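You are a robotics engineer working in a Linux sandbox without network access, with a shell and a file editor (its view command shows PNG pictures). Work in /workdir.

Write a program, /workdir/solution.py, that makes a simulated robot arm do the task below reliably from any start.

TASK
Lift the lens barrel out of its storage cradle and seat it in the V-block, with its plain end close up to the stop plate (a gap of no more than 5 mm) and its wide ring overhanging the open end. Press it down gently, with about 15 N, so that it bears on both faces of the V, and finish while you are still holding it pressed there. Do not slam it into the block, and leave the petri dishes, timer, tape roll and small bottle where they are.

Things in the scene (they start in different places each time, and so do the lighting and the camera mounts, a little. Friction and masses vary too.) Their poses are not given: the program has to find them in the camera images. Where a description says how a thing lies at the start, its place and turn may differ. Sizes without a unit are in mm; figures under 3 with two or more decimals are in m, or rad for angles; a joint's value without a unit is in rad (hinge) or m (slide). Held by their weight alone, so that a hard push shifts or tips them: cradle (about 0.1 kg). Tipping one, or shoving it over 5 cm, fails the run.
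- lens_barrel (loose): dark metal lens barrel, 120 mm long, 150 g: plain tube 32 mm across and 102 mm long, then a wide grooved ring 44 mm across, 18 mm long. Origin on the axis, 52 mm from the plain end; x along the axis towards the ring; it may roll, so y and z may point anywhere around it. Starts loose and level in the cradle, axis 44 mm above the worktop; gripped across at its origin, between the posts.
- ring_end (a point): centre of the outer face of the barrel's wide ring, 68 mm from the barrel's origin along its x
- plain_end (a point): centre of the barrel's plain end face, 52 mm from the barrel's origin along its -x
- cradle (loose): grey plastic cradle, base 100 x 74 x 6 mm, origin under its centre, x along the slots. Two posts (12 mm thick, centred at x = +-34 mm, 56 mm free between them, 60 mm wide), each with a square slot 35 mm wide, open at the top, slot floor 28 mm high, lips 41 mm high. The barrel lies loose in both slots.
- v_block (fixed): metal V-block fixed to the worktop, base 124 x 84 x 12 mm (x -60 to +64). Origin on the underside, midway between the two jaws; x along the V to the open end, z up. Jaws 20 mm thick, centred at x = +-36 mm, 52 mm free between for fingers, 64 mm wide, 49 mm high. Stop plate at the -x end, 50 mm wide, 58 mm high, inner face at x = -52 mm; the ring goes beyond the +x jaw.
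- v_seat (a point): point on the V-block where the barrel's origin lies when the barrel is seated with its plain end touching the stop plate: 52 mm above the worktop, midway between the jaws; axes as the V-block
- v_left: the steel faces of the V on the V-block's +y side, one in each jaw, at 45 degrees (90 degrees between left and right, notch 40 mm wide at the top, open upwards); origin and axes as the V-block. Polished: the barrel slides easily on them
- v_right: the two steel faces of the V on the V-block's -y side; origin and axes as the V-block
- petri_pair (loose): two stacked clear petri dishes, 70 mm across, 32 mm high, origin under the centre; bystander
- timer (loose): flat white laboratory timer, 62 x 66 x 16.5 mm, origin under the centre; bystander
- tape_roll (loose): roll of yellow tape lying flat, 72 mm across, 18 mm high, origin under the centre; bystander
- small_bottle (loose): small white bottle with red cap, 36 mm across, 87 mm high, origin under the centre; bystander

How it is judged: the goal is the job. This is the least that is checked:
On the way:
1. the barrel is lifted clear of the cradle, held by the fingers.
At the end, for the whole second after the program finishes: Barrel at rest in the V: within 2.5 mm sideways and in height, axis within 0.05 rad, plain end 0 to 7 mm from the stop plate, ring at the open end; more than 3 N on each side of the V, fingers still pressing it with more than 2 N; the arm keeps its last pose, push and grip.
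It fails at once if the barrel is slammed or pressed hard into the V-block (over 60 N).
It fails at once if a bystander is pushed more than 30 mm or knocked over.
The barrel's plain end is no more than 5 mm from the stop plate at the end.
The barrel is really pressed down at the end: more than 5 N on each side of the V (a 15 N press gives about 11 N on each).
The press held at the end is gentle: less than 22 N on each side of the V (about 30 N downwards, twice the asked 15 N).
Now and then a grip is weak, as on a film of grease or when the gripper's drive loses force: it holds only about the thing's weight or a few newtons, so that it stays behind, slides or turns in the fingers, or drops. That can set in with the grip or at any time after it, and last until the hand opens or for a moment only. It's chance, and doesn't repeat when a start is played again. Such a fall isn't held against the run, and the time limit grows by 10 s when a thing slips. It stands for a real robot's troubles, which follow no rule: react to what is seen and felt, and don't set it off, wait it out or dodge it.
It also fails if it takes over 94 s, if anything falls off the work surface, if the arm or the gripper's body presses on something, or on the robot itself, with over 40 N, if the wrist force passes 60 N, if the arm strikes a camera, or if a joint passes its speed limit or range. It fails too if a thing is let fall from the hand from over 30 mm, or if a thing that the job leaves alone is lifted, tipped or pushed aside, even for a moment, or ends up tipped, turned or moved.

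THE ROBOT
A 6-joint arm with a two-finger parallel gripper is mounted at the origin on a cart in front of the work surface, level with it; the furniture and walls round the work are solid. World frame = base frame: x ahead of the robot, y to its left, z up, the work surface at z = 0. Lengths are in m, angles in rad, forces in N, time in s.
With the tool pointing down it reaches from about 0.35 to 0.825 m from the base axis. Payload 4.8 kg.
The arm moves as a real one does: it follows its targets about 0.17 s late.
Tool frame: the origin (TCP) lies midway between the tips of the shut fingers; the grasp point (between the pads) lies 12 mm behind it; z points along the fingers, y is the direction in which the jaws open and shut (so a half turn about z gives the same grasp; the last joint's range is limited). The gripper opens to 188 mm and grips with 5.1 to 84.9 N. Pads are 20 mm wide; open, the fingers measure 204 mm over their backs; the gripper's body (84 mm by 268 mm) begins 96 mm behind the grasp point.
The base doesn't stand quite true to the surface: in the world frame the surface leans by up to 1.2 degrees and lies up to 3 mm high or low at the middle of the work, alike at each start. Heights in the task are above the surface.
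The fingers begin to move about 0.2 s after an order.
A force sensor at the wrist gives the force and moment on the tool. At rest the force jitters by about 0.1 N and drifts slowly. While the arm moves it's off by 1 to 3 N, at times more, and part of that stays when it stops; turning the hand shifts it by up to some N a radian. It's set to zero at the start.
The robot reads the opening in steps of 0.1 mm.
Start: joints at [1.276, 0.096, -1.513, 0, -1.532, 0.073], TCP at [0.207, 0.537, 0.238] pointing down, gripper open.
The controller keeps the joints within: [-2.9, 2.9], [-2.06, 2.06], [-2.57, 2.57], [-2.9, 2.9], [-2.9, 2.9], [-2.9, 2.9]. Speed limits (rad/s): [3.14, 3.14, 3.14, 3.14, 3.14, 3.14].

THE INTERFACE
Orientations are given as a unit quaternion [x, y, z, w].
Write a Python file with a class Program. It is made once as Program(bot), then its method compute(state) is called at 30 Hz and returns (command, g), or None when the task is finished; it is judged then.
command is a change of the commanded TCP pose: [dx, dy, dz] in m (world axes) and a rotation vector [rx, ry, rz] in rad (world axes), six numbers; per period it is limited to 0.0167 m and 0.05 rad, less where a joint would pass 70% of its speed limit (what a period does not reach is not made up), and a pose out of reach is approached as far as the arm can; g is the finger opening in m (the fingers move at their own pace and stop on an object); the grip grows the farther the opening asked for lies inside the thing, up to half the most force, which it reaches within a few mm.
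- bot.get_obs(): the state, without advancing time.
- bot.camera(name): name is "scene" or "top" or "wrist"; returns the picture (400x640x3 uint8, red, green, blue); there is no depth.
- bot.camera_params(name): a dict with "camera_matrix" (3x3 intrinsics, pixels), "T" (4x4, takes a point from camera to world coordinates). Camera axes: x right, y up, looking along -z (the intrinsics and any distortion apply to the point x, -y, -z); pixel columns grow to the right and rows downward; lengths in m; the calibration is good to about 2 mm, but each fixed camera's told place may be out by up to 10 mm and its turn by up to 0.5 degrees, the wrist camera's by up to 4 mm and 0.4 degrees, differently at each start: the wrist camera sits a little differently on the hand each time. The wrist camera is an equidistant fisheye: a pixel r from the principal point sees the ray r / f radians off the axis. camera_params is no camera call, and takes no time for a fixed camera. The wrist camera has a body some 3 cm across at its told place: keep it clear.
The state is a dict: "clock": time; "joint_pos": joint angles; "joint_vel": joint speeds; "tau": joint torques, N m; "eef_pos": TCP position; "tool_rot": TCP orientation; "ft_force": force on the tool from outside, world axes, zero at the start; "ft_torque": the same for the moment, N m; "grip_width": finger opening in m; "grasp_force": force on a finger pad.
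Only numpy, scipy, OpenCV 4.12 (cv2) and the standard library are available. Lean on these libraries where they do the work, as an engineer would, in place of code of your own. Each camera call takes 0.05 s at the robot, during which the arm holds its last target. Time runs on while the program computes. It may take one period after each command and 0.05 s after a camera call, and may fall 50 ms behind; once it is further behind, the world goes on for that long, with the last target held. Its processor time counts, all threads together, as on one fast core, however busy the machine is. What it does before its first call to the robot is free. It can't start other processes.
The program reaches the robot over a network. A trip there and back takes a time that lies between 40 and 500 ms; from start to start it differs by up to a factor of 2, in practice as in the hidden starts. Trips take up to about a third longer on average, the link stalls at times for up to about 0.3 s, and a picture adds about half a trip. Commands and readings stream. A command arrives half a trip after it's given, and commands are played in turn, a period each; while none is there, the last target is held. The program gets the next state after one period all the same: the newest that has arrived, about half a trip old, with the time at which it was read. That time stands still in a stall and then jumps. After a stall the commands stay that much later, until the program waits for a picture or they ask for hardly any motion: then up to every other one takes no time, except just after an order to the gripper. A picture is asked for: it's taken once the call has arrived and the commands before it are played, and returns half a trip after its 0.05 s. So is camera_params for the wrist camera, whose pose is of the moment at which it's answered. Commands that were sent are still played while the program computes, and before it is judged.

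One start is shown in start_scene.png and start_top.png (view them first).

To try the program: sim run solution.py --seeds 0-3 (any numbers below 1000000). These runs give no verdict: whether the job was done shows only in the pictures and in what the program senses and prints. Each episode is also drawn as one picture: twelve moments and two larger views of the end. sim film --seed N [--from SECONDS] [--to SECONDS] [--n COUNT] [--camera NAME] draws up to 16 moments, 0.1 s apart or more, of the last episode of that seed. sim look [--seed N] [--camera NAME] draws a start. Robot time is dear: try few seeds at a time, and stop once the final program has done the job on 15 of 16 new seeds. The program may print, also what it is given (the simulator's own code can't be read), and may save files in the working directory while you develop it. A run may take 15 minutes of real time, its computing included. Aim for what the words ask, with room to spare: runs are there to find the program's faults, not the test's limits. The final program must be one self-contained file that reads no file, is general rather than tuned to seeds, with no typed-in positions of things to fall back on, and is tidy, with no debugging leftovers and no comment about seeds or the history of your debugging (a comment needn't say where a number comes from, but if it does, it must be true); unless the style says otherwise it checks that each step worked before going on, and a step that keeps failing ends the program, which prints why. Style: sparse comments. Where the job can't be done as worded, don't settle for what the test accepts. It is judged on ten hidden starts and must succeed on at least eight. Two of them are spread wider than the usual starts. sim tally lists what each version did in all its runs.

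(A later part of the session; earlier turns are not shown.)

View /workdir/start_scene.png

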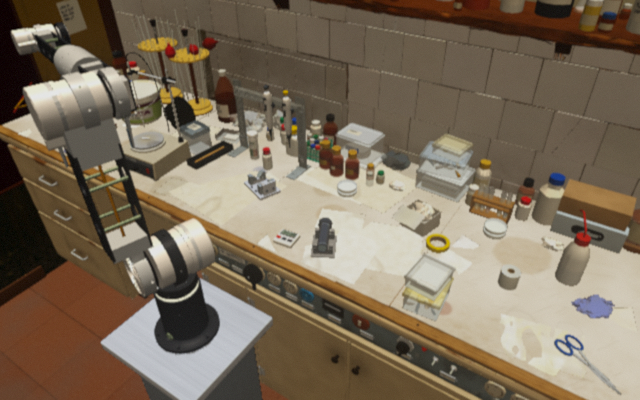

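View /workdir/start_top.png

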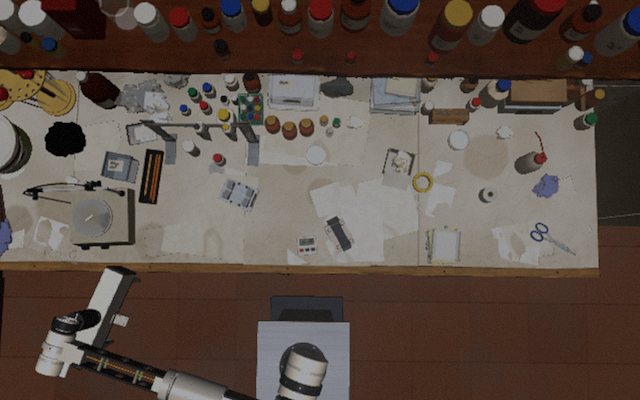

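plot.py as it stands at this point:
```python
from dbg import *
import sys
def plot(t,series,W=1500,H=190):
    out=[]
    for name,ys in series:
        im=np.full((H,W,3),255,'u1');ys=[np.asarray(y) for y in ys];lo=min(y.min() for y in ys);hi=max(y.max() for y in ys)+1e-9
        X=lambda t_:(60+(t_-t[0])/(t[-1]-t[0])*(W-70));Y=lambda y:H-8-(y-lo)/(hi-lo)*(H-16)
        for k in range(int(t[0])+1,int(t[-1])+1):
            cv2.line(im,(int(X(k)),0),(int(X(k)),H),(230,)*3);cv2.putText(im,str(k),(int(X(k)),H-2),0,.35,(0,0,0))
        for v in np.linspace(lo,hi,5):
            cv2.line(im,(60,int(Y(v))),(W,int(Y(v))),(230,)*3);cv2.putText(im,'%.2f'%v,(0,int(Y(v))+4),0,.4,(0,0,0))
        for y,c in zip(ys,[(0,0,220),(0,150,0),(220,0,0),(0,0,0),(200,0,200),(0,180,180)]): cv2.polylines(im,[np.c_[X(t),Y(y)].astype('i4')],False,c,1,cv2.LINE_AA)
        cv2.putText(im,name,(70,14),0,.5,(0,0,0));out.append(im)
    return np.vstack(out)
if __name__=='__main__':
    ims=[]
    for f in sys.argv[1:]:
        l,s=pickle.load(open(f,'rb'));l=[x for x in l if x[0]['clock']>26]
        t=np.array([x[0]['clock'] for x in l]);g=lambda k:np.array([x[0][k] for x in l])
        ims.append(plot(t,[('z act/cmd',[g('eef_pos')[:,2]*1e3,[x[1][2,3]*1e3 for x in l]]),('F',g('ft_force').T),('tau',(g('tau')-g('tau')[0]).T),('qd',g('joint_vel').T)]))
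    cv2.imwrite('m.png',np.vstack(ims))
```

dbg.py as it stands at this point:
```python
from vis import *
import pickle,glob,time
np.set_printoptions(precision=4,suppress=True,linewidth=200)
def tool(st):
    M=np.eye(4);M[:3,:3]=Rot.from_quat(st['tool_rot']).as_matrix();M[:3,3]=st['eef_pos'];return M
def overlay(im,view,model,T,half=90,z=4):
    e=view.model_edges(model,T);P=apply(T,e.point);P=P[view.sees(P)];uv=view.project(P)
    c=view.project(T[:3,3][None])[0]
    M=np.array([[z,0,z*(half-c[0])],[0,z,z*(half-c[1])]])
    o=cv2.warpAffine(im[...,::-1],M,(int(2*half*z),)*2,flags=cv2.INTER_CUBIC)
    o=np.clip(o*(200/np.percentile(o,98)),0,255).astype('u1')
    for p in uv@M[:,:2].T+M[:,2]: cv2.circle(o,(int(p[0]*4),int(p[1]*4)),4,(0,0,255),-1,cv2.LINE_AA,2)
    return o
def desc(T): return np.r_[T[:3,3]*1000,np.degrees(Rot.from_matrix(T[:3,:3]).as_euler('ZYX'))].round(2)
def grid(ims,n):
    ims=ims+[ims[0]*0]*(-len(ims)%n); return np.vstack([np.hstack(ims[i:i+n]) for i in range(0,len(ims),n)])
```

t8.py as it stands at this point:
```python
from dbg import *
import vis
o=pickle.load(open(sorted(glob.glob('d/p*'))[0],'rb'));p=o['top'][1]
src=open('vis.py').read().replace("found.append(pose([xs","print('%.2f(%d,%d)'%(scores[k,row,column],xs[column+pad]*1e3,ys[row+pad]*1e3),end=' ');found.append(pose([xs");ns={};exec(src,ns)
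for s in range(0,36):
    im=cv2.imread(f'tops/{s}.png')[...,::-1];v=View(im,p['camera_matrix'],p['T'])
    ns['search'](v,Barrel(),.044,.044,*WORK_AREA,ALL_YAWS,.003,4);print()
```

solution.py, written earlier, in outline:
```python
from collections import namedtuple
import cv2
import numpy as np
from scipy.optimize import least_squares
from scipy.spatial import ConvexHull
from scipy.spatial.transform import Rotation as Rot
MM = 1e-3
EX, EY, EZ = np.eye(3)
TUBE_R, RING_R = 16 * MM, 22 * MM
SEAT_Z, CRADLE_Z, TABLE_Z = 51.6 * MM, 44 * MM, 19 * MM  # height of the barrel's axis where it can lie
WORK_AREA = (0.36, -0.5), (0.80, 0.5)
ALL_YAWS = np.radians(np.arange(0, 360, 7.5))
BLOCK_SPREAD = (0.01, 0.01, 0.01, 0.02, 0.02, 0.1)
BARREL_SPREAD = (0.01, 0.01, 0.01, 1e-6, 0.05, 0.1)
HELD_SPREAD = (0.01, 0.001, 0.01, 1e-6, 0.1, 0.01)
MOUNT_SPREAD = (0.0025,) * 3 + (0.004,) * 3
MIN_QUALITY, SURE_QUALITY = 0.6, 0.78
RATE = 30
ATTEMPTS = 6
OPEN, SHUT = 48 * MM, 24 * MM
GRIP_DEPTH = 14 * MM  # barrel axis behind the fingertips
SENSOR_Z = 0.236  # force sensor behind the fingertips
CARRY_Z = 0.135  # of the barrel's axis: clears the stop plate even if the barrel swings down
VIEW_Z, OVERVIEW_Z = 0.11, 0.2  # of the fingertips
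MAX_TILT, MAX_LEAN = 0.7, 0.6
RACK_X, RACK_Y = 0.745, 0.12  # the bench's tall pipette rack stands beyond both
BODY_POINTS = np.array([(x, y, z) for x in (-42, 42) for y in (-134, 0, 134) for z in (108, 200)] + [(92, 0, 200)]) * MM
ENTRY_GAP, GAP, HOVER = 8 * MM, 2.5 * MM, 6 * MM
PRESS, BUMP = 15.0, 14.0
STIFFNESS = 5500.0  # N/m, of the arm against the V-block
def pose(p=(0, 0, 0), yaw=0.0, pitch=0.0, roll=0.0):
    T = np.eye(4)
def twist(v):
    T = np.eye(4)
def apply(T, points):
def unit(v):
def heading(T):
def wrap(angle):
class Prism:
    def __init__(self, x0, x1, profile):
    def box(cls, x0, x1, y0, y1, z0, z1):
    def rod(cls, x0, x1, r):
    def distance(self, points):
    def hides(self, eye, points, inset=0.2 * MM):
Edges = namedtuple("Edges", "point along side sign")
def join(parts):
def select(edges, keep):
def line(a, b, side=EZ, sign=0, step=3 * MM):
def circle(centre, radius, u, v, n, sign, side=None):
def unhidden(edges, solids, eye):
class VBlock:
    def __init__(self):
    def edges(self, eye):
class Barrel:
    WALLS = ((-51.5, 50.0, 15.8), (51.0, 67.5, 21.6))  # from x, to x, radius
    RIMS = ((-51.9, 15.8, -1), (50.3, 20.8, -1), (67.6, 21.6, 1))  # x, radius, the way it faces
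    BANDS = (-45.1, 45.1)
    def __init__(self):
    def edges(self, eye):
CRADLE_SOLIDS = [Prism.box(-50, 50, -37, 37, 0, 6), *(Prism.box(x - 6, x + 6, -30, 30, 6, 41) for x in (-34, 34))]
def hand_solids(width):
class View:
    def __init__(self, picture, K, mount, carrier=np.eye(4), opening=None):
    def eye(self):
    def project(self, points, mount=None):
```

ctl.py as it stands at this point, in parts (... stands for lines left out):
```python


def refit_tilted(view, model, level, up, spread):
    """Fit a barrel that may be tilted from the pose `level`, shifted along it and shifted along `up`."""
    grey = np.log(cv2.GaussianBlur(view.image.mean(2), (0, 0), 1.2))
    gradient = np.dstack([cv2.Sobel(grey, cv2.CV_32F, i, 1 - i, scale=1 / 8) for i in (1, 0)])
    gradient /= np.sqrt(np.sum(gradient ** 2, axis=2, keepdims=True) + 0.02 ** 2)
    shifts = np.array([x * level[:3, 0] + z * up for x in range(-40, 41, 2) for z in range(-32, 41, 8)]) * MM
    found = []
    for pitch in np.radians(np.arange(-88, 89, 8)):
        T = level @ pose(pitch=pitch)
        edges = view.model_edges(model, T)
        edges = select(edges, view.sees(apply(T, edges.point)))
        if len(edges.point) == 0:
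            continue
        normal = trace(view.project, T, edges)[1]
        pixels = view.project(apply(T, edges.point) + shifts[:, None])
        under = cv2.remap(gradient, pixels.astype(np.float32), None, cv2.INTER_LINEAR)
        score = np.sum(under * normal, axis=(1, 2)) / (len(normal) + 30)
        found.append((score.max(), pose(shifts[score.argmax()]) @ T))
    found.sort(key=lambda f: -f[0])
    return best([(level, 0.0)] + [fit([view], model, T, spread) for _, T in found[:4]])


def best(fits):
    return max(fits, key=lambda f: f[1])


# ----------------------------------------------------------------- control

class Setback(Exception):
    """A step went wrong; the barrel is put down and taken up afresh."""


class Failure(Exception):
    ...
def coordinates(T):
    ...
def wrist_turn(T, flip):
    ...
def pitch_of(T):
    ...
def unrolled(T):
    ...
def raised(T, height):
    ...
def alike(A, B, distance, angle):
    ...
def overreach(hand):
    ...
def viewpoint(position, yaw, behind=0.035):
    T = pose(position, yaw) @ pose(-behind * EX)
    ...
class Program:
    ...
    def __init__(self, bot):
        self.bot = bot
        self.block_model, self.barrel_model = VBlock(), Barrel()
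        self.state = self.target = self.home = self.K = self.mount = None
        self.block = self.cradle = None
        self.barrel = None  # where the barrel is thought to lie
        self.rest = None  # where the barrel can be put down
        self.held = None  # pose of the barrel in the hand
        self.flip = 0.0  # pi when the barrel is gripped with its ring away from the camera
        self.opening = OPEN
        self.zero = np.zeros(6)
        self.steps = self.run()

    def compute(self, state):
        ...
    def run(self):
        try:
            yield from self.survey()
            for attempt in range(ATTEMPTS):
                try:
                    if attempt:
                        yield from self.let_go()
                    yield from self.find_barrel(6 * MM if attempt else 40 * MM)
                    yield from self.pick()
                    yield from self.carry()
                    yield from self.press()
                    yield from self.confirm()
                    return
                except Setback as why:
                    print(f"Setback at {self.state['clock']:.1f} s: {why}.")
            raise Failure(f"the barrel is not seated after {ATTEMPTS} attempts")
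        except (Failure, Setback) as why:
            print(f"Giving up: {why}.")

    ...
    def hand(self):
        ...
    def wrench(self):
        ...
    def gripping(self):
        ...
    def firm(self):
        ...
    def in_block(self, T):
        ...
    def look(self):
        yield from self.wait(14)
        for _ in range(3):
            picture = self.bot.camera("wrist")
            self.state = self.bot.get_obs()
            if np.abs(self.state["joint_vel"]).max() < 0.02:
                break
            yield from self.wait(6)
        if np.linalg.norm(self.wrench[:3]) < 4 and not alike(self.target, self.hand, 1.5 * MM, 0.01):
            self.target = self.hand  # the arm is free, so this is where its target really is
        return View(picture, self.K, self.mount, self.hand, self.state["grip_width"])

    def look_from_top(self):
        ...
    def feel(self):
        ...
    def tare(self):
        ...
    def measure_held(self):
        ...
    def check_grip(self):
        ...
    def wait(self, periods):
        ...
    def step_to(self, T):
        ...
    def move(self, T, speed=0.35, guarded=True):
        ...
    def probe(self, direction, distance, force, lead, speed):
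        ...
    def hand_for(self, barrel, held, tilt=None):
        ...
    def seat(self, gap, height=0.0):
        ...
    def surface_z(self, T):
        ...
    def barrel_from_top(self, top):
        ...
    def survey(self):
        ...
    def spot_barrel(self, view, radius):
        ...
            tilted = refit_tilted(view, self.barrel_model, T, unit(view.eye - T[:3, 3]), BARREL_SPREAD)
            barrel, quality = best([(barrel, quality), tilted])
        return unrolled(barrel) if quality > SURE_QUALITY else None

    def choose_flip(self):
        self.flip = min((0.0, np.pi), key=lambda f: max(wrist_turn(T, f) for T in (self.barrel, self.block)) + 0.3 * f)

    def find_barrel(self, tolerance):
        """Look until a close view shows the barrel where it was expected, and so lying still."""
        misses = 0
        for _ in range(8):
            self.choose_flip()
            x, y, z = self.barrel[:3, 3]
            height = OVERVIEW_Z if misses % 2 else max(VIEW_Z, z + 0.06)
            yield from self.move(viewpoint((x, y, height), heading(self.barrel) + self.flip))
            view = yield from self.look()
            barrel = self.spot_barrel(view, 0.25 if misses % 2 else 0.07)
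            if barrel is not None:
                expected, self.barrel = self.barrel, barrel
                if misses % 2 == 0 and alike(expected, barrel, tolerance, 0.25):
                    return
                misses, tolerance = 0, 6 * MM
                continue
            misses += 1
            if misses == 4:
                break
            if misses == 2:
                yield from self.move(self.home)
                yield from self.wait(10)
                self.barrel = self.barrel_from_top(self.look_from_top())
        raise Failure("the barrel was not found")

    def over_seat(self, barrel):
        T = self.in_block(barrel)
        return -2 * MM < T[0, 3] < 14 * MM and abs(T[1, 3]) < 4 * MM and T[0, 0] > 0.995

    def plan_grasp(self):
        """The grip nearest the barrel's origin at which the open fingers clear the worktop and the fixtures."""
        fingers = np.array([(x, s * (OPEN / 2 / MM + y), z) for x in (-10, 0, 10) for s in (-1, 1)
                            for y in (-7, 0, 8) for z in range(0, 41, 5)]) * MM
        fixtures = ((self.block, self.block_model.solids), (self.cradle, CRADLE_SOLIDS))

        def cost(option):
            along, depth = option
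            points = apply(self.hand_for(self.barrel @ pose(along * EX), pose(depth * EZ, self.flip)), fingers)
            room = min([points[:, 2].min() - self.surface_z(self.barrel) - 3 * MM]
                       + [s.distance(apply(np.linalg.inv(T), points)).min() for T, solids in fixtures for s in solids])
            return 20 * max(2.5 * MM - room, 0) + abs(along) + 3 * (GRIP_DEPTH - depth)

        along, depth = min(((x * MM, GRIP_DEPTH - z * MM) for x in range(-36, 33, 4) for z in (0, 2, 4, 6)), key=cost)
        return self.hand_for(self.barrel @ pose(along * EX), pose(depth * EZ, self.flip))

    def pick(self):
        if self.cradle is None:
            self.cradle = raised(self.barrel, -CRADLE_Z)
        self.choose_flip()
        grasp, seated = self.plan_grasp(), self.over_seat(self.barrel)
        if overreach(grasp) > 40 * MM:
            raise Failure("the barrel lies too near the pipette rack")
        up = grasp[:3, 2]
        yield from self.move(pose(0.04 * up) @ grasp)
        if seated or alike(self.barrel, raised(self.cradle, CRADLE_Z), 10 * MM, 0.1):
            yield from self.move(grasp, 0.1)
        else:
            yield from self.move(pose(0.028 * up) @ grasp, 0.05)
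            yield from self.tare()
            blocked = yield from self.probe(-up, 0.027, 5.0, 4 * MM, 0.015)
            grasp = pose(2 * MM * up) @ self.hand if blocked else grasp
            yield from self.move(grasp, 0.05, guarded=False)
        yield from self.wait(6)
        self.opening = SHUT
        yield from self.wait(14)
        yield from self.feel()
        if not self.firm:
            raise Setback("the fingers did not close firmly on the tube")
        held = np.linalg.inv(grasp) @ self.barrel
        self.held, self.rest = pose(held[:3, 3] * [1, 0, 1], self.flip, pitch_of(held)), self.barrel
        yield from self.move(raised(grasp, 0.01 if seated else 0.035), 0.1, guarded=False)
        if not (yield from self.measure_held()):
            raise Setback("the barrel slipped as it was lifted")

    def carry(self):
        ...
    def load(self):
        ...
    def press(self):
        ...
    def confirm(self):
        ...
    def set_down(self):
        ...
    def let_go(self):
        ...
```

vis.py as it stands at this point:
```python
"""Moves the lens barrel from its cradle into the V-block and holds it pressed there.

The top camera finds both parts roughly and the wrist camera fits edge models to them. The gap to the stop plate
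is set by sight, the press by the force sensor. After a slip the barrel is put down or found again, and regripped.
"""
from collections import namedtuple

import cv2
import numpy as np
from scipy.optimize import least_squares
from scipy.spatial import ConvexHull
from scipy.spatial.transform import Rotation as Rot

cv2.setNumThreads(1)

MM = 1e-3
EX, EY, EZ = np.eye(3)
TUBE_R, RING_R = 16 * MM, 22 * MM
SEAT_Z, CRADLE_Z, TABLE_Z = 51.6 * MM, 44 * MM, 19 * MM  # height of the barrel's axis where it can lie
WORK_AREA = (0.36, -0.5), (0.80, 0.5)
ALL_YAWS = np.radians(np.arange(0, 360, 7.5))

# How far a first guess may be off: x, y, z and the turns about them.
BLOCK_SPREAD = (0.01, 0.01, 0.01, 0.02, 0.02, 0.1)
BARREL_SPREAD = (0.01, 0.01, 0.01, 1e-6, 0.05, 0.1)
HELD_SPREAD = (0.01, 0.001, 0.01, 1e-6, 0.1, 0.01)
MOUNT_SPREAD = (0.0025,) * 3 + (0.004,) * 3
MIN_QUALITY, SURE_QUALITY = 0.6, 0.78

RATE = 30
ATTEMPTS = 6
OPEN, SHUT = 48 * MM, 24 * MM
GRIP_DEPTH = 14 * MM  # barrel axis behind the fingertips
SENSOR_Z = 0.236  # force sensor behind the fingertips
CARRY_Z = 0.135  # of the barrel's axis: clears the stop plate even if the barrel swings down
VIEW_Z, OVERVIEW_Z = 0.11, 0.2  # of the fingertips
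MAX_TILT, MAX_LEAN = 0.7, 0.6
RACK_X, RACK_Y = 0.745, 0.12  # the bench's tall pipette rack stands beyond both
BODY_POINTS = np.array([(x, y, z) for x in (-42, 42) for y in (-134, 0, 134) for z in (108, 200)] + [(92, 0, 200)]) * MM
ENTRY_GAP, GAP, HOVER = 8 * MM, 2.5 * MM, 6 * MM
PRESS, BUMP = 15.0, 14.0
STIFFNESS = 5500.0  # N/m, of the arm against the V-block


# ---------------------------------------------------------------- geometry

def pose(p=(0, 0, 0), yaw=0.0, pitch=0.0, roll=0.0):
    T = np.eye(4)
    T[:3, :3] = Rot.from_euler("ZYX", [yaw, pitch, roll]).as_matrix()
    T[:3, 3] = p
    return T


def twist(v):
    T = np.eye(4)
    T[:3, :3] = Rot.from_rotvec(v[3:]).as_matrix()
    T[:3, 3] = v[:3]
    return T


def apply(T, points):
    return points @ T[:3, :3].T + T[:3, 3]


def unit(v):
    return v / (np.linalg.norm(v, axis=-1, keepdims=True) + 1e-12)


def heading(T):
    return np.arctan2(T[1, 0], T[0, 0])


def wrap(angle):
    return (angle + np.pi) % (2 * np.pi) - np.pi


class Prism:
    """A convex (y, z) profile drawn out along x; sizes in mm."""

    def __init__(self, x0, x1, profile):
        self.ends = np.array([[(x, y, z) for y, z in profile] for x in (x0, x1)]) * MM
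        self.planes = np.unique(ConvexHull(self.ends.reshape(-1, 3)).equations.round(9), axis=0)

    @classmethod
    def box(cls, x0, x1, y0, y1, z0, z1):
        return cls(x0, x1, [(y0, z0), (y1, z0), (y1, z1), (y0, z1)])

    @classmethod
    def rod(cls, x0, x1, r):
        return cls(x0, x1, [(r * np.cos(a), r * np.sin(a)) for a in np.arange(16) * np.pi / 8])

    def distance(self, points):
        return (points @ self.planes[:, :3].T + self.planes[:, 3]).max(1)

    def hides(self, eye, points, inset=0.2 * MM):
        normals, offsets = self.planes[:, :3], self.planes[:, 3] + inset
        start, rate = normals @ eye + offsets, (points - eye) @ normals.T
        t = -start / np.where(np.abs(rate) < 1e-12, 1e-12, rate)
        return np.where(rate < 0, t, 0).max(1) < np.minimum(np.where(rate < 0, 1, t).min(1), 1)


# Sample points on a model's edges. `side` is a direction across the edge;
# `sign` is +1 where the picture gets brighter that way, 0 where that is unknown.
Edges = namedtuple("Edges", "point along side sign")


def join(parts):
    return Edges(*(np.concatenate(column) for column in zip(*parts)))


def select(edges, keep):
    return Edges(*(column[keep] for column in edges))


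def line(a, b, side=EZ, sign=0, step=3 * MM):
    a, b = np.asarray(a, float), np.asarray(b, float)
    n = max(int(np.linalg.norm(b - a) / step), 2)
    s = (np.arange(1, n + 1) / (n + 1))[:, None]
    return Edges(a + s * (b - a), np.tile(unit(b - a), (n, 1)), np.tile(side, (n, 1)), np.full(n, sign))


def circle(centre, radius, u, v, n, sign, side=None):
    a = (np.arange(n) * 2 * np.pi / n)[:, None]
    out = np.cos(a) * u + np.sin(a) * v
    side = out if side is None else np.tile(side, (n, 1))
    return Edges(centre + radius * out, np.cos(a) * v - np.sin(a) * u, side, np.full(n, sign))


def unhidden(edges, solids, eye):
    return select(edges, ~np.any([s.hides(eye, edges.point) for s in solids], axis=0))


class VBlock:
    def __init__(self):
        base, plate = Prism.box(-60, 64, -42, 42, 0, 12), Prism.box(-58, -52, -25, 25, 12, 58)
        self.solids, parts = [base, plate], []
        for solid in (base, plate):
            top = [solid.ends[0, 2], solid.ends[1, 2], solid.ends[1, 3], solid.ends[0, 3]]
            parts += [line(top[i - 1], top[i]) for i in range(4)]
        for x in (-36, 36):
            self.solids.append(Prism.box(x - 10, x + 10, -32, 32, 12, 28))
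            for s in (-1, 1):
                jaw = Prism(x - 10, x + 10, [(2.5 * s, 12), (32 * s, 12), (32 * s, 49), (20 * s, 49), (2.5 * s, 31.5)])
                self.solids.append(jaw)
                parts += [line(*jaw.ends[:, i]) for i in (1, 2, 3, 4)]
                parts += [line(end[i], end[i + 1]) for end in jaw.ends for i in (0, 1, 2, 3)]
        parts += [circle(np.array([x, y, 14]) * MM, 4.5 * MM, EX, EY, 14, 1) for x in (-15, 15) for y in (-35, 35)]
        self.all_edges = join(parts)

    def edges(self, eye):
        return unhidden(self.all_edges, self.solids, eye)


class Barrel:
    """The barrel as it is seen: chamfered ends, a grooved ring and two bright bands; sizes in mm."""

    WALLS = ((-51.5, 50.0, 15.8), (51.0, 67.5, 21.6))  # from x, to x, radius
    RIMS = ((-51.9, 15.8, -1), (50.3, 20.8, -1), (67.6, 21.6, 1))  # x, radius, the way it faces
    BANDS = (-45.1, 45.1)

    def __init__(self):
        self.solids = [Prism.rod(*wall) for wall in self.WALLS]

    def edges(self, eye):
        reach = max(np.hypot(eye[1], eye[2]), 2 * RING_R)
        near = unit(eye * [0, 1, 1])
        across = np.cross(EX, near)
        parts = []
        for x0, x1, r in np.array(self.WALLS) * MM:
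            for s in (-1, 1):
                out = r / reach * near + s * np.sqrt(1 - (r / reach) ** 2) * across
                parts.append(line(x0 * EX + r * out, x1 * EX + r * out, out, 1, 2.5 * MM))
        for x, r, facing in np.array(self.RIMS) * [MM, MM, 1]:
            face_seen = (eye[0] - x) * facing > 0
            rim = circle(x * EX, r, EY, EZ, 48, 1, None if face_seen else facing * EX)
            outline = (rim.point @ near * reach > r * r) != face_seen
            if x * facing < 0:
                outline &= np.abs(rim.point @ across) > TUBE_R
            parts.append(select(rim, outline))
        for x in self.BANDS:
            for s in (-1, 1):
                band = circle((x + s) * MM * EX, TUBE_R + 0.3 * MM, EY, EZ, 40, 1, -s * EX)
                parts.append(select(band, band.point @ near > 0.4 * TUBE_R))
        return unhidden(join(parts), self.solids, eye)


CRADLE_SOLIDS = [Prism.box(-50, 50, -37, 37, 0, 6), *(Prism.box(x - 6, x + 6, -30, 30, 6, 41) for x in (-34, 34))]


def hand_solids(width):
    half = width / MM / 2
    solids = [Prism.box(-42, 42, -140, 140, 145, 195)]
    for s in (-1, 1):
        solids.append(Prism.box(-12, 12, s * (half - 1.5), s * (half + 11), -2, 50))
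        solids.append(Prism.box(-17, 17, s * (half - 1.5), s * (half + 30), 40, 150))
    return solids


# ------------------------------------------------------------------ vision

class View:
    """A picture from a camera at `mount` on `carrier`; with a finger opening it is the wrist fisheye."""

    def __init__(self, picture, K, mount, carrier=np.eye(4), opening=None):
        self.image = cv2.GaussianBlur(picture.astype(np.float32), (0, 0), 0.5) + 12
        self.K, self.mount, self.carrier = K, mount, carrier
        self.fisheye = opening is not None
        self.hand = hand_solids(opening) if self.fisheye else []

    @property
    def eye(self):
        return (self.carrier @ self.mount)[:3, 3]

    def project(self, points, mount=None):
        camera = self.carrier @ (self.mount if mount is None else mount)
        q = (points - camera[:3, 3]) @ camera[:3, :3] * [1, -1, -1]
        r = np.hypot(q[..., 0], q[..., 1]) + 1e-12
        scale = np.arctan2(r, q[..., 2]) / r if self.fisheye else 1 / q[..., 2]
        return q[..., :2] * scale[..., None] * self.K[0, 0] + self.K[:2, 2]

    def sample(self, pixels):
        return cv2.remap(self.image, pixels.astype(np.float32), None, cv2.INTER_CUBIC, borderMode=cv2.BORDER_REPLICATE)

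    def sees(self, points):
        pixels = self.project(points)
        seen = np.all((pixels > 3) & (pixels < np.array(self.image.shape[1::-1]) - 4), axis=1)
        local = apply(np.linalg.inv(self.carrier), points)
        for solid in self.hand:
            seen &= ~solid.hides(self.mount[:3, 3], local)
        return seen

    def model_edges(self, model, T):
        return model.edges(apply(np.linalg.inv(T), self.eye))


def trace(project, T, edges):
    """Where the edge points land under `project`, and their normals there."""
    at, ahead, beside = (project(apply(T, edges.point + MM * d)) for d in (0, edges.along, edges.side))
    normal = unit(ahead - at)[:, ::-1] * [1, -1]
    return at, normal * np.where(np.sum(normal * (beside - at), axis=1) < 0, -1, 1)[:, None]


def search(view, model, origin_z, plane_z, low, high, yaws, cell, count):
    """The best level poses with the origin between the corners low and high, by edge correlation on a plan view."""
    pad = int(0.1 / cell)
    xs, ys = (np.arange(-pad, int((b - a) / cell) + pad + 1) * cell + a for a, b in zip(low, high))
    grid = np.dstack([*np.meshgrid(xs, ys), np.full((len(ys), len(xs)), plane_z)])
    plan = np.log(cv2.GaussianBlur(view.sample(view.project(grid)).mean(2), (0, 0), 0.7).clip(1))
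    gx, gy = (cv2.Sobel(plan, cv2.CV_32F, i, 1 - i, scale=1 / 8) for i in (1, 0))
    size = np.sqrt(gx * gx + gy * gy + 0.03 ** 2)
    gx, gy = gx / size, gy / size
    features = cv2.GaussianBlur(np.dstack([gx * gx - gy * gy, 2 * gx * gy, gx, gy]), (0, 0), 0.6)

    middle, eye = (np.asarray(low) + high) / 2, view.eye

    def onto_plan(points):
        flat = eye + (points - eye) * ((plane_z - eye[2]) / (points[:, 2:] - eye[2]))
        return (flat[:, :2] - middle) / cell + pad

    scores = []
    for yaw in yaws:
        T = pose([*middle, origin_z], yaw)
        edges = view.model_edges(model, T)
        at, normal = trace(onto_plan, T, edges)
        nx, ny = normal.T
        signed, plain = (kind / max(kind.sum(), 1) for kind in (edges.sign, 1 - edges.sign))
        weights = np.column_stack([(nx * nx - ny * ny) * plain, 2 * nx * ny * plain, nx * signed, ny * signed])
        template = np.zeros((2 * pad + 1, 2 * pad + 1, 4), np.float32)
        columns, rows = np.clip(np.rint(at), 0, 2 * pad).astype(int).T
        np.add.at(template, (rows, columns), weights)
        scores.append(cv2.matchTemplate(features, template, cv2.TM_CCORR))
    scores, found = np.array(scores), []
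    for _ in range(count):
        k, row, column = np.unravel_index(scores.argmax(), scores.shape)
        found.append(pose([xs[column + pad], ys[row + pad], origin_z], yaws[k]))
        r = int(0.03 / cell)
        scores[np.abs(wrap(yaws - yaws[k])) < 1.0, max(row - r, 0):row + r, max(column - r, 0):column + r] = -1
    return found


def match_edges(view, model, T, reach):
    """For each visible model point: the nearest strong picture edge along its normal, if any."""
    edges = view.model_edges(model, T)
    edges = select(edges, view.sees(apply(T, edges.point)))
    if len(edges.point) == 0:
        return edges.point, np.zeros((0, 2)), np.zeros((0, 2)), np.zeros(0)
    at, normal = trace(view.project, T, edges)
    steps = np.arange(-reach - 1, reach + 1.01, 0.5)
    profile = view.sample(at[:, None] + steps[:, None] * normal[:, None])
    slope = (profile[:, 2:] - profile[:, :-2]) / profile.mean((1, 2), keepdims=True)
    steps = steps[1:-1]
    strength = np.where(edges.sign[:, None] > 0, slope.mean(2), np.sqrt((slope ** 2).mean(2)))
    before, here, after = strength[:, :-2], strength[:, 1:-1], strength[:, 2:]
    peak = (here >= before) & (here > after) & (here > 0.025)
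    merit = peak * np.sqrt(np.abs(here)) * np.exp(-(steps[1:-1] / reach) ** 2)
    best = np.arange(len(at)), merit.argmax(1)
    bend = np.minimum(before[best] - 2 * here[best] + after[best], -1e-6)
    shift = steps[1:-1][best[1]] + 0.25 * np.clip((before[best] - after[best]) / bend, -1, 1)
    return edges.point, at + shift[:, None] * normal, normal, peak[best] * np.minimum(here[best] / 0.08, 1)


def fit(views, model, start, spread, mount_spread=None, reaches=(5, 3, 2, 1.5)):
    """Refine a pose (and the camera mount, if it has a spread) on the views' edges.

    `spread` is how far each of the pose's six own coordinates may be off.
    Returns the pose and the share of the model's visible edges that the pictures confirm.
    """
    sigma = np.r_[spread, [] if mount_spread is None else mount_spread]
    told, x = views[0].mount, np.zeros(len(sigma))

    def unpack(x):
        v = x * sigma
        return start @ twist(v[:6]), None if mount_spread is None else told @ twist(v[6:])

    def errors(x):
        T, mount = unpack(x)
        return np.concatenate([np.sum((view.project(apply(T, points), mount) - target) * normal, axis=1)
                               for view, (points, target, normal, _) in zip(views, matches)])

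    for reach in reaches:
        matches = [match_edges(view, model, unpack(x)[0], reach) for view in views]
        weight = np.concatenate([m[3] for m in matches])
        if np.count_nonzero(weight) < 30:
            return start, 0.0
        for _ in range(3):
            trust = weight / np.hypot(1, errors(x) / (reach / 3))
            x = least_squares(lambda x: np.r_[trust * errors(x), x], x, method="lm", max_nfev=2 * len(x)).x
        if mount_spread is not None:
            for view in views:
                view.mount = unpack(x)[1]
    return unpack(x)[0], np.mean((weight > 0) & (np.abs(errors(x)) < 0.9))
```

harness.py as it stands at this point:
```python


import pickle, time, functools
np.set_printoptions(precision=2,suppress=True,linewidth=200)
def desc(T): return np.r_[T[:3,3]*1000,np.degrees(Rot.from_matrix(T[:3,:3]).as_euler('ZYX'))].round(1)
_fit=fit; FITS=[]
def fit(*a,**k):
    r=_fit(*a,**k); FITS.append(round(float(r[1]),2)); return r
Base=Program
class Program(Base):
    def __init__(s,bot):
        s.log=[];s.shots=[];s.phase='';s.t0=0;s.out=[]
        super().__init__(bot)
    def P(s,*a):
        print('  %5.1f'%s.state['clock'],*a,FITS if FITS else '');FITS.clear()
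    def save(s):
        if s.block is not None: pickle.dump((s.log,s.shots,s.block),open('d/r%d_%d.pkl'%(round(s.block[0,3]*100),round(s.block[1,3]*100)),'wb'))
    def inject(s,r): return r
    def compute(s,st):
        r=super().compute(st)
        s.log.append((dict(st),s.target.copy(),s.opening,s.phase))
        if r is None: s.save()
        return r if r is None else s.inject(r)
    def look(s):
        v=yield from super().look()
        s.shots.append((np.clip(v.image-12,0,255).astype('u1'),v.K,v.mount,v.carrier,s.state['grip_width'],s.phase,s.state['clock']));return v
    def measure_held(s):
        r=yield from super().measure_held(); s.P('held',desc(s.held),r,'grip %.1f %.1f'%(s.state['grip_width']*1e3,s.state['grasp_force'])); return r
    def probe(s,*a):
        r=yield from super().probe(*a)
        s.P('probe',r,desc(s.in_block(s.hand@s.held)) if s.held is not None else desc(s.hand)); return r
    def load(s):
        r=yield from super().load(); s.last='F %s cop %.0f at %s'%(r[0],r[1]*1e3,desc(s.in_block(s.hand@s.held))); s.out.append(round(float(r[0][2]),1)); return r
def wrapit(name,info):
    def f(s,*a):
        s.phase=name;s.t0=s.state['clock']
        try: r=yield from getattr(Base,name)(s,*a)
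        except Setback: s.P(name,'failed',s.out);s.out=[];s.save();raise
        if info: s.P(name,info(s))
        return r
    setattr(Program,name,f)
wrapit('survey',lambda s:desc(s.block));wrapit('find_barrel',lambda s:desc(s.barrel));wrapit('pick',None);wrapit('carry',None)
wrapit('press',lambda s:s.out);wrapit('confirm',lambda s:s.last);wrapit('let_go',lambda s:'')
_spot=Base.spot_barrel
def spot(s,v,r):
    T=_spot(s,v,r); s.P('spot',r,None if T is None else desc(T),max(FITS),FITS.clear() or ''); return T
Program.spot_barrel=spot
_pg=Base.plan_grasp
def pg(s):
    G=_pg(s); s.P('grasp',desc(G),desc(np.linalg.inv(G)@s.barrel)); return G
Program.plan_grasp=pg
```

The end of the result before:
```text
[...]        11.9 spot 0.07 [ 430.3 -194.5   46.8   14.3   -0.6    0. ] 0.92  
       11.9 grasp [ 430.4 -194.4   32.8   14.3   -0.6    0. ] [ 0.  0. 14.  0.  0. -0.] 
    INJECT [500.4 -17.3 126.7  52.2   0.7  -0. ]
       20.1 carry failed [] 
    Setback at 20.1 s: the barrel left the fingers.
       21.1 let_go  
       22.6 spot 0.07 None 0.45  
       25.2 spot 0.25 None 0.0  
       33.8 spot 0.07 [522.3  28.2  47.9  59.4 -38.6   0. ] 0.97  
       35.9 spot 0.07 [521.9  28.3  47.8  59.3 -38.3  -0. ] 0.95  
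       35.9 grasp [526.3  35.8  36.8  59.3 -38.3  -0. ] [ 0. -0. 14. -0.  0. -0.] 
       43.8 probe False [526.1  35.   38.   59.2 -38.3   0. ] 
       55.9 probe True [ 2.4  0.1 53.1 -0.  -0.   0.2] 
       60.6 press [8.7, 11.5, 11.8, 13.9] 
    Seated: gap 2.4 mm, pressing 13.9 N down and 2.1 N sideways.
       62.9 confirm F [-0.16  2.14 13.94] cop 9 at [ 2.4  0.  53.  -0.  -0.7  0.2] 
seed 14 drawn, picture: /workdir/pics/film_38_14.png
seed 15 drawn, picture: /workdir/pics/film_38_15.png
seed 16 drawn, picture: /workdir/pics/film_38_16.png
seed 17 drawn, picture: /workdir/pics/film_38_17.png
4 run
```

```bash
cd /workdir; python3 - <<'E'
from plot import *
ims=[];pl=[]
for f,ts,(a,b) in (('r48_13',(24.9,),(30,35)),('r56_17',(28.6,),(29.5,35)),('r56_12',(22.6,24.5,33.8),None and 0 or (40,46))):
    l,s,B=pickle.load(open(f'd/{f}.pkl','rb'))
    for t in ts: ims.append(min(s,key=lambda x:abs(x[6]-t))[0][...,::-1])
    l=[x for x in l if a<x[0]['clock']<b];t=np.array([x[0]['clock'] for x in l]);g=lambda k:np.array([x[0][k] for x in l])
    if f!='r56_12': pl.append(plot(t,[('z',[g('eef_pos')[:,2]*1e3]),('F',g('ft_force').T),('w',[g('grip_width')*1e3,g('grasp_force')])],W=1920,H=110))
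cv2.imwrite('m.png',np.vstack([grid(ims,3)]+pl))
E
```

View /workdir/m.png

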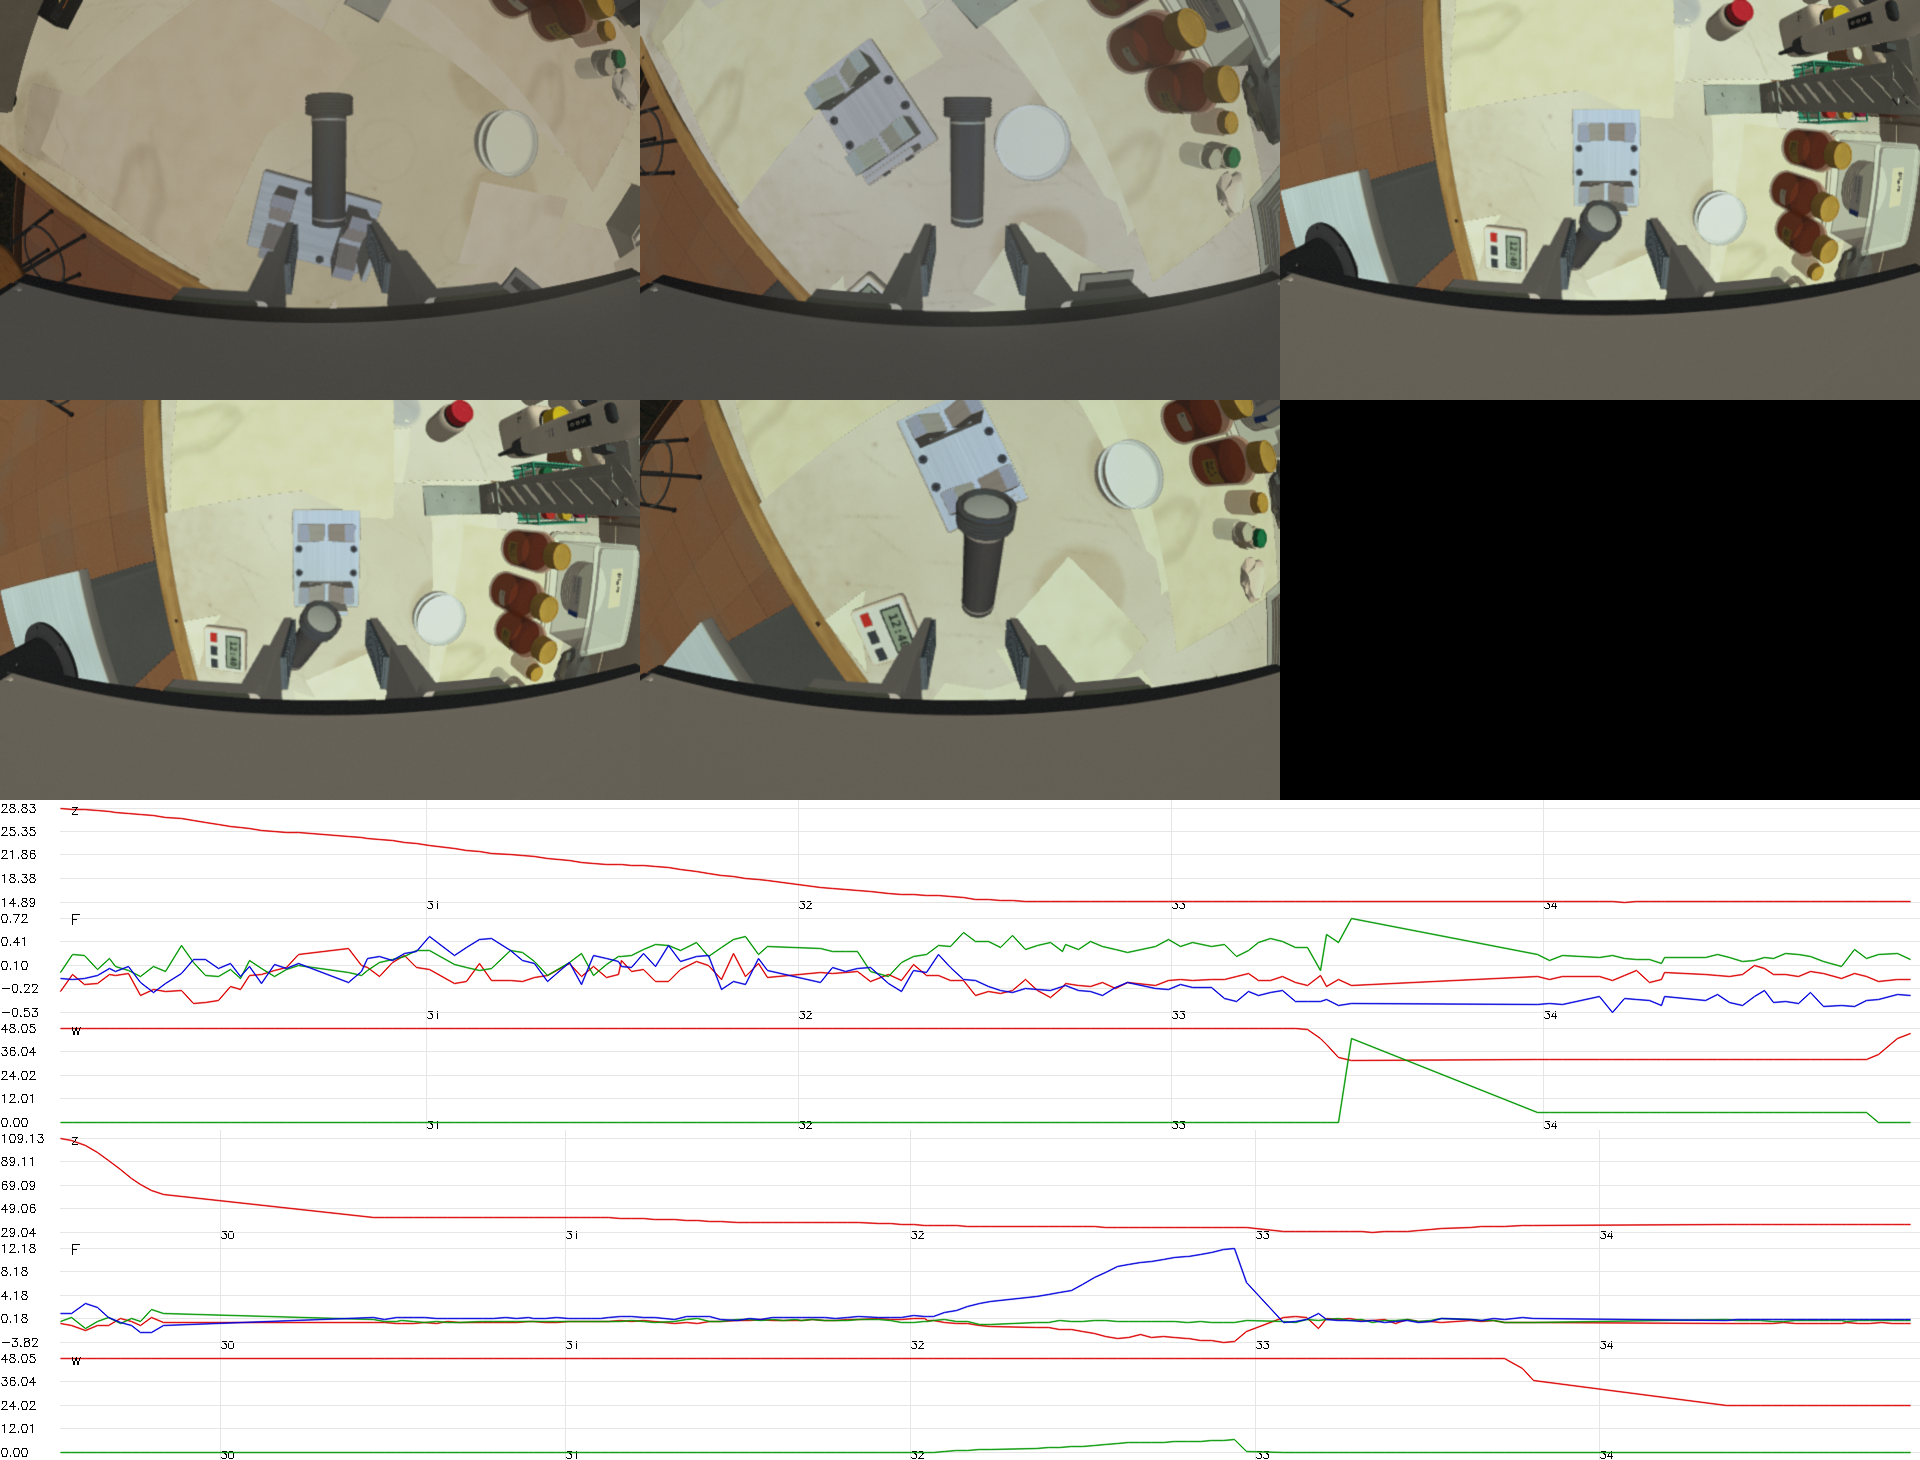

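```bash
cd /workdir; python3 - <<'E'
s=open('ctl.py').read()
def between(s,a,b,new):
    i=s.index(a);j=s.index(b,i) if b else len(s);return s[:i]+new+s[j:]
s=between(s,'    grey = np.log(cv2.GaussianBlur(view.image',"    shifts = np.array(",'''    gradient = contrast(view.image, 1.2)
    gradient /= np.sqrt(np.sum(gradient ** 2, axis=2, keepdims=True) + 0.02 ** 2)
''')
s=s.replace('''def best(fits):
    return max(fits, key=lambda f: f[1])


''','')
s=s.replace('''def refit_tilted''','''def best(fits):
    return max(fits, key=lambda f: f[1])


def refit_tilted''')
s=s.replace('''# ----------------------------------------------------------------- control''','''def clutter(view, barrel, along):
    """The share of the fingers' landing places beside the barrel in which edges are seen."""
    places = np.array([[(x, s * y, 0) for x in range(-13, 14)] for s in (-1, 1) for y in range(21, 35)]) * MM
    patch = view.sample(view.project(apply(barrel, places + along * EX)))
    return np.mean([np.linalg.norm(contrast(side, 0.5), axis=2) > 0.025 for side in np.split(patch, 2)])


# ----------------------------------------------------------------- control''')
s=s.replace("        self.flip = 0.0 ","        self.snags = []  # grips at which the fingers were stopped on the way down\n        self.flip = 0.0 ")
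s=s.replace('''                    yield from self.find_barrel(6 * MM if attempt else 40 * MM)
                    yield from self.pick()''','''                    view = yield from self.find_barrel(6 * MM if attempt else 40 * MM)
                    yield from self.pick(view)''')
s=between(s,"    def find_barrel","    def over_seat",'''    def find_barrel(self, tolerance):
        """Look until a close view shows the barrel where it was expected, and so lying still; returns that view."""
        misses = 0
        for _ in range(8):
            self.choose_flip()
            x, y, z = self.barrel[:3, 3]
            wide = misses % 2 == 1
            height, behind, radius = (OVERVIEW_Z, 0.09, 0.25) if wide else (max(VIEW_Z, z + 0.06), 0.035, 0.07)
            yield from self.move(viewpoint((x, y, height), heading(self.barrel) + self.flip, behind))
            view = yield from self.look()
            barrel = self.spot_barrel(view, radius)
            if barrel is not None:
                expected, self.barrel = self.barrel, barrel
                if not wide and alike(expected, barrel, tolerance, 0.25):
                    return view
                misses, tolerance = 0, 6 * MM
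                continue
            misses += 1
            if misses == 4:
                break
            if misses == 2:
                yield from self.move(self.home)
                yield from self.wait(10)
                self.barrel = self.barrel_from_top(self.look_from_top())
        raise Failure("the barrel was not found")

''')
s=between(s,"    def plan_grasp","        yield from self.wait(6)\n        self.opening = SHUT",'''    def plan_grasp(self, view, strayed):
        """The grip nearest the barrel's origin at which the open fingers clear worktop, fixtures and bystanders."""
        fingers = np.array([(x, s * (OPEN / 2 / MM + y), z) for x in (-10, 0, 10) for s in (-1, 1)
                            for y in (-5, 0, 8) for z in range(0, 41, 5)]) * MM
        fixtures = ((self.block, self.block_model.solids), (self.cradle, CRADLE_SOLIDS))
        options = []
        for along in np.arange(-36, 33, 4) * MM:
            place = self.barrel @ pose(along * EX)
            cost = abs(along)
            if strayed:
                cost += 0.4 * clutter(view, self.barrel, along)
                cost += 0.1 * any(alike(place, snag, 15 * MM, 0.3) for snag in self.snags)
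            for less in np.arange(0, 7, 2) * MM:
                grasp = self.hand_for(place, pose((GRIP_DEPTH - less) * EZ, self.flip))
                points = apply(grasp, fingers)
                rooms = [s.distance(apply(np.linalg.inv(T), points)).min() for T, solids in fixtures for s in solids]
                room = min(*rooms, points[:, 2].min() - self.surface_z(place) - 3 * MM)
                options.append((cost + 3 * less + 20 * max(2.5 * MM - room, 0), grasp, place))
        return min(options, key=lambda option: option[0])[1:]

    def reach_for(self, view):
        """Bring the open fingers round the barrel; by feel if it lies neither in the cradle nor in the V."""
        strayed = not (self.over_seat(self.barrel) or alike(self.barrel, raised(self.cradle, CRADLE_Z), 10 * MM, 0.1))
        grasp, place = self.plan_grasp(view, strayed)
        if overreach(grasp) > 40 * MM:
            raise Failure("the barrel lies too near the pipette rack")
        up = grasp[:3, 2]
        yield from self.move(pose(0.04 * up) @ grasp)
        if not strayed:
            yield from self.move(grasp, 0.1)
            return grasp
        yield from self.move(pose(0.03 * up) @ grasp, 0.05)
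        yield from self.tare()
        if (yield from self.probe(-up, 0.029, 2.0, 3.5 * MM, 0.015)):
            wanted, grasp = grasp, pose(2 * MM * up) @ self.hand
            if not alike(wanted, grasp, 6 * MM, 0.1):
                self.snags.append(place)
                yield from self.move(pose(0.01 * up) @ grasp, 0.1, guarded=False)
                raise Setback("something is in the way of the fingers")
        yield from self.move(grasp, 0.05, guarded=False)
        return grasp

    def pick(self, view):
        if self.cradle is None:
            self.cradle = raised(self.barrel, -CRADLE_Z)
        grasp = yield from self.reach_for(view)
''')
s=s.replace("0.01 if seated else 0.035","0.01 if self.over_seat(self.barrel) else 0.035")
open('ctl.py','w').write(s)
s=open('vis.py').read()
s=s.replace("SEAT_Z, CRADLE_Z, TABLE_Z = 51.6 * MM, 44 * MM, 19 * MM  # height of the barrel's axis where it can lie","SEAT_Z, CRADLE_Z = 51.6 * MM, 44 * MM  # of the barrel's axis above the worktop")
s=s.replace("OPEN, SHUT = 48","OPEN, SHUT = 44")
s=between(s,"    plan = np.log(","    features =",'''    gradient = contrast(view.sample(view.project(grid)), 0.7)
    gradient *= view.sees(grid.reshape(-1, 3)).reshape(*grid.shape[:2], 1)
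    gx, gy = np.moveaxis(gradient / np.sqrt(np.sum(gradient ** 2, axis=2, keepdims=True) + 0.03 ** 2), 2, 0)
''')
s=s.replace('''def trace(''','''def contrast(image, blur):
    """The gradient of log brightness."""
    grey = np.log(cv2.GaussianBlur(image.mean(2), (0, 0), blur).clip(1))
    return np.dstack([cv2.Sobel(grey, cv2.CV_32F, i, 1 - i, scale=1 / 8) for i in (1, 0)])


def trace(''')
s=s.replace("    best = np.arange(len(at)), merit.argmax(1)","    at_peak = np.arange(len(at)), merit.argmax(1)\n    before, here, after, peak = before[at_peak], here[at_peak], after[at_peak], peak[at_peak]")
s=s.replace("steps[1:-1][best[1]]","steps[1:-1][at_peak[1]]").replace("[best]","")
s=s.replace("BODY_POINTS = np.array([(x, y, z) for x in (-42, 42) for y in (-134, 0, 134) for z in (108, 200)] + [(92, 0, 200)]) * MM","BODY_POINTS = np.array([(92, 0, 200), *product((-42, 42), (-134, 0, 134), (108, 200))]) * MM  # camera, gripper body")
s=s.replace("from collections import namedtuple\n","from collections import namedtuple\nfrom itertools import product\n")
open('vis.py','w').write(s)
s=open('harness.py').read()
s=s.replace("def pg(s):\n    G=_pg(s); s.P('grasp',desc(G),desc(np.linalg.inv(G)@s.barrel)); return G","def pg(s,*a):\n    G,p=_pg(s,*a); s.P('grasp',desc(G),desc(np.linalg.inv(G)@s.barrel)); return G,p")
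open('harness.py','w').write(s)
E
sh mk; cat > t9.py <<'E'
from dbg import *
import solution as S
for f in ('r48_13','r56_17','r56_12','r59_22'):
    l,s,B=pickle.load(open(f'd/{f}.pkl','rb'));cr=None
    for x in [x for x in s if x[5]=='find_barrel']:
        P=S.Program(None);P.block=B;P.barrel=S.unrolled(x[3]@pose((.035,0,0)));v=S.View(*x[:5]);t=time.time()
        T=P.spot_barrel(v,.25 if x[3][2,3]>.19 else .07);dt=time.time()-t;print(f,x[6],None if T is None else desc(T),round(dt,2))
        if T is None: continue
        if cr is None: cr=S.raised(T,-.044);continue
        P.barrel=T;P.cradle=cr;t=time.time();G,_=P.plan_grasp(v,True)
        print('    ',desc(np.linalg.inv(G)@T)[:3],round(time.time()-t,2),np.array([S.clutter(v,T,a*MM) for a in range(-36,33,8)]).round(2))
E
OMP_NUM_THREADS=1 python3 t9.py; OMP_NUM_THREADS=1 python3 t8.py | cut -c1-32 | paste - - - -
```

```text
r48_13 11.0583 [ 493.88 -164.57   45.97   -4.58   -0.69    0.  ] 0.27
r48_13 22.025 [539.   145.55  30.69  28.6    3.05   0.  ] 0.59
     [-4. -0. 14.] 0.03 [0.34 0.37 0.29 0.16 0.06 0.   0.   0.   0.  ]
r48_13 24.95 [538.73 145.07  29.19  28.39   3.87   0.  ] 0.52
     [-8. -0. 14.] 0.03 [0.4  0.41 0.4  0.31 0.13 0.06 0.   0.   0.  ]
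r48_13 37.9 [539.44 144.85  30.51  28.25   3.65   0.  ] 0.52
     [-8. -0. 14.] 0.03 [0.39 0.41 0.4  0.31 0.13 0.05 0.   0.   0.  ]
r56_17 12.3583 [ 617.89 -176.75   49.28   50.98   -0.46    0.  ] 0.27
r56_17 23.1917 [598.59  68.48  26.09  51.01  -4.69   0.  ] 0.8
     [ 0.  0. 12.] 0.03 [0.12 0.16 0.21 0.22 0.19 0.22 0.26 0.33 0.45]
r56_17 25.9333 [598.07  67.97  24.71  50.9   -4.41   0.  ] 0.78
     [-0.  0. 10.] 0.03 [0.1  0.15 0.19 0.22 0.2  0.21 0.26 0.29 0.4 ]
r56_17 28.5833 [597.2   67.05  24.99  50.8   -3.32  -0.  ] 0.28
     [ 8.  0. 10.] 0.03 [0.   0.   0.   0.   0.02 0.04 0.09 0.19 0.28]
r56_17 37.1667 [596.58  67.85  23.37  50.77  -1.05  -0.  ] 0.52
     [-0.  0. 10.] 0.03 [0.   0.   0.   0.   0.   0.03 0.09 0.2  0.29]
r56_12 11.8917 [ 430.25 -194.44   46.78   14.27   -0.6     0.  ] 0.26
r56_12 22.6417 None 1.56
r56_12 25.2 None 1.54
r56_12 33.8417 [522.3   28.22  47.83  59.42 -38.68  -0.  ] 0.48
     [-0.  0. 14.] 0.03 [0.   0.   0.   0.   0.   0.   0.   0.   0.02]
r56_12 35.8833 [521.89  28.33  47.9   59.28 -38.31   0.  ] 0.49
     [ 0. -0. 14.] 0.03 [0.   0.   0.   0.   0.   0.   0.   0.   0.02]
r59_22 10.8083 [ 440.86 -184.     46.64   20.15   -0.54    0.  ] 0.26
r59_22 20.875 [537.54  88.36  23.89  70.72  -3.08  -0.  ] 0.82
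     [ 0.  0. 12.] 0.04 [0.28 0.2  0.1  0.   0.   0.   0.   0.   0.  ]
r59_22 22.825 [537.02  88.66  23.29  70.62  -2.29   0.  ] 0.28
     [ 0.  0. 12.] 0.03 [0. 0. 0. 0. 0. 0. 0. 0. 0.]
0.67(609,-173) 0.56(627,-169) 0.	0.66(603,-179) 0.60(621,-173) 0.	0.67(636,-146) 0.59(651,-148) 0.	0.65(531,-97) 0.58(546,-94) 0.45
0.66(464,-206) 0.59(483,-200) 0.	0.70(474,-284) 0.60(486,-293) 0.	0.66(579,-179) 0.60(597,-176) 0.	0.69(579,-217) 0.60(594,-217) 0.
0.71(528,-302) 0.59(542,-308) 0.	0.70(486,-209) 0.59(504,-203) 0.	0.66(492,-302) 0.59(507,-302) 0.	0.65(573,-185) 0.55(585,-191) 0.
0.68(534,-143) 0.60(552,-137) 0.	0.71(525,-157) 0.58(534,-166) 0.	0.70(495,-154) 0.56(513,-154) 0.	0.68(455,-179) 0.59(474,-169) 0.
0.70(639,-166) 0.59(651,-154) 0.	0.66(458,-185) 0.59(477,-182) 0.	0.65(507,-232) 0.57(525,-232) 0.	0.67(588,-173) 0.60(606,-169) 0.
0.60(558,-188) 0.57(570,-176) 0.	0.71(540,-169) 0.60(552,-182) 0.	0.68(554,-77) 0.60(570,-68) 0.47	0.67(489,-226) 0.58(504,-236) 0.
0.70(477,-278) 0.59(486,-287) 0.	0.64(546,-331) 0.58(561,-337) 0.	0.69(531,-74) 0.60(548,-77) 0.42	0.66(564,-320) 0.61(579,-323) 0.
0.68(455,-290) 0.60(474,-287) 0.	0.67(489,-143) 0.59(507,-146) 0.	0.70(522,-211) 0.61(534,-223) 0.	0.75(588,-188) 0.60(606,-188) 0.
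0.69(507,-119) 0.60(522,-106) 0.	0.61(528,-182) 0.55(546,-176) 0.	0.66(498,-203) 0.60(516,-197) 0.	0.67(570,-257) 0.60(588,-254) 0.
```

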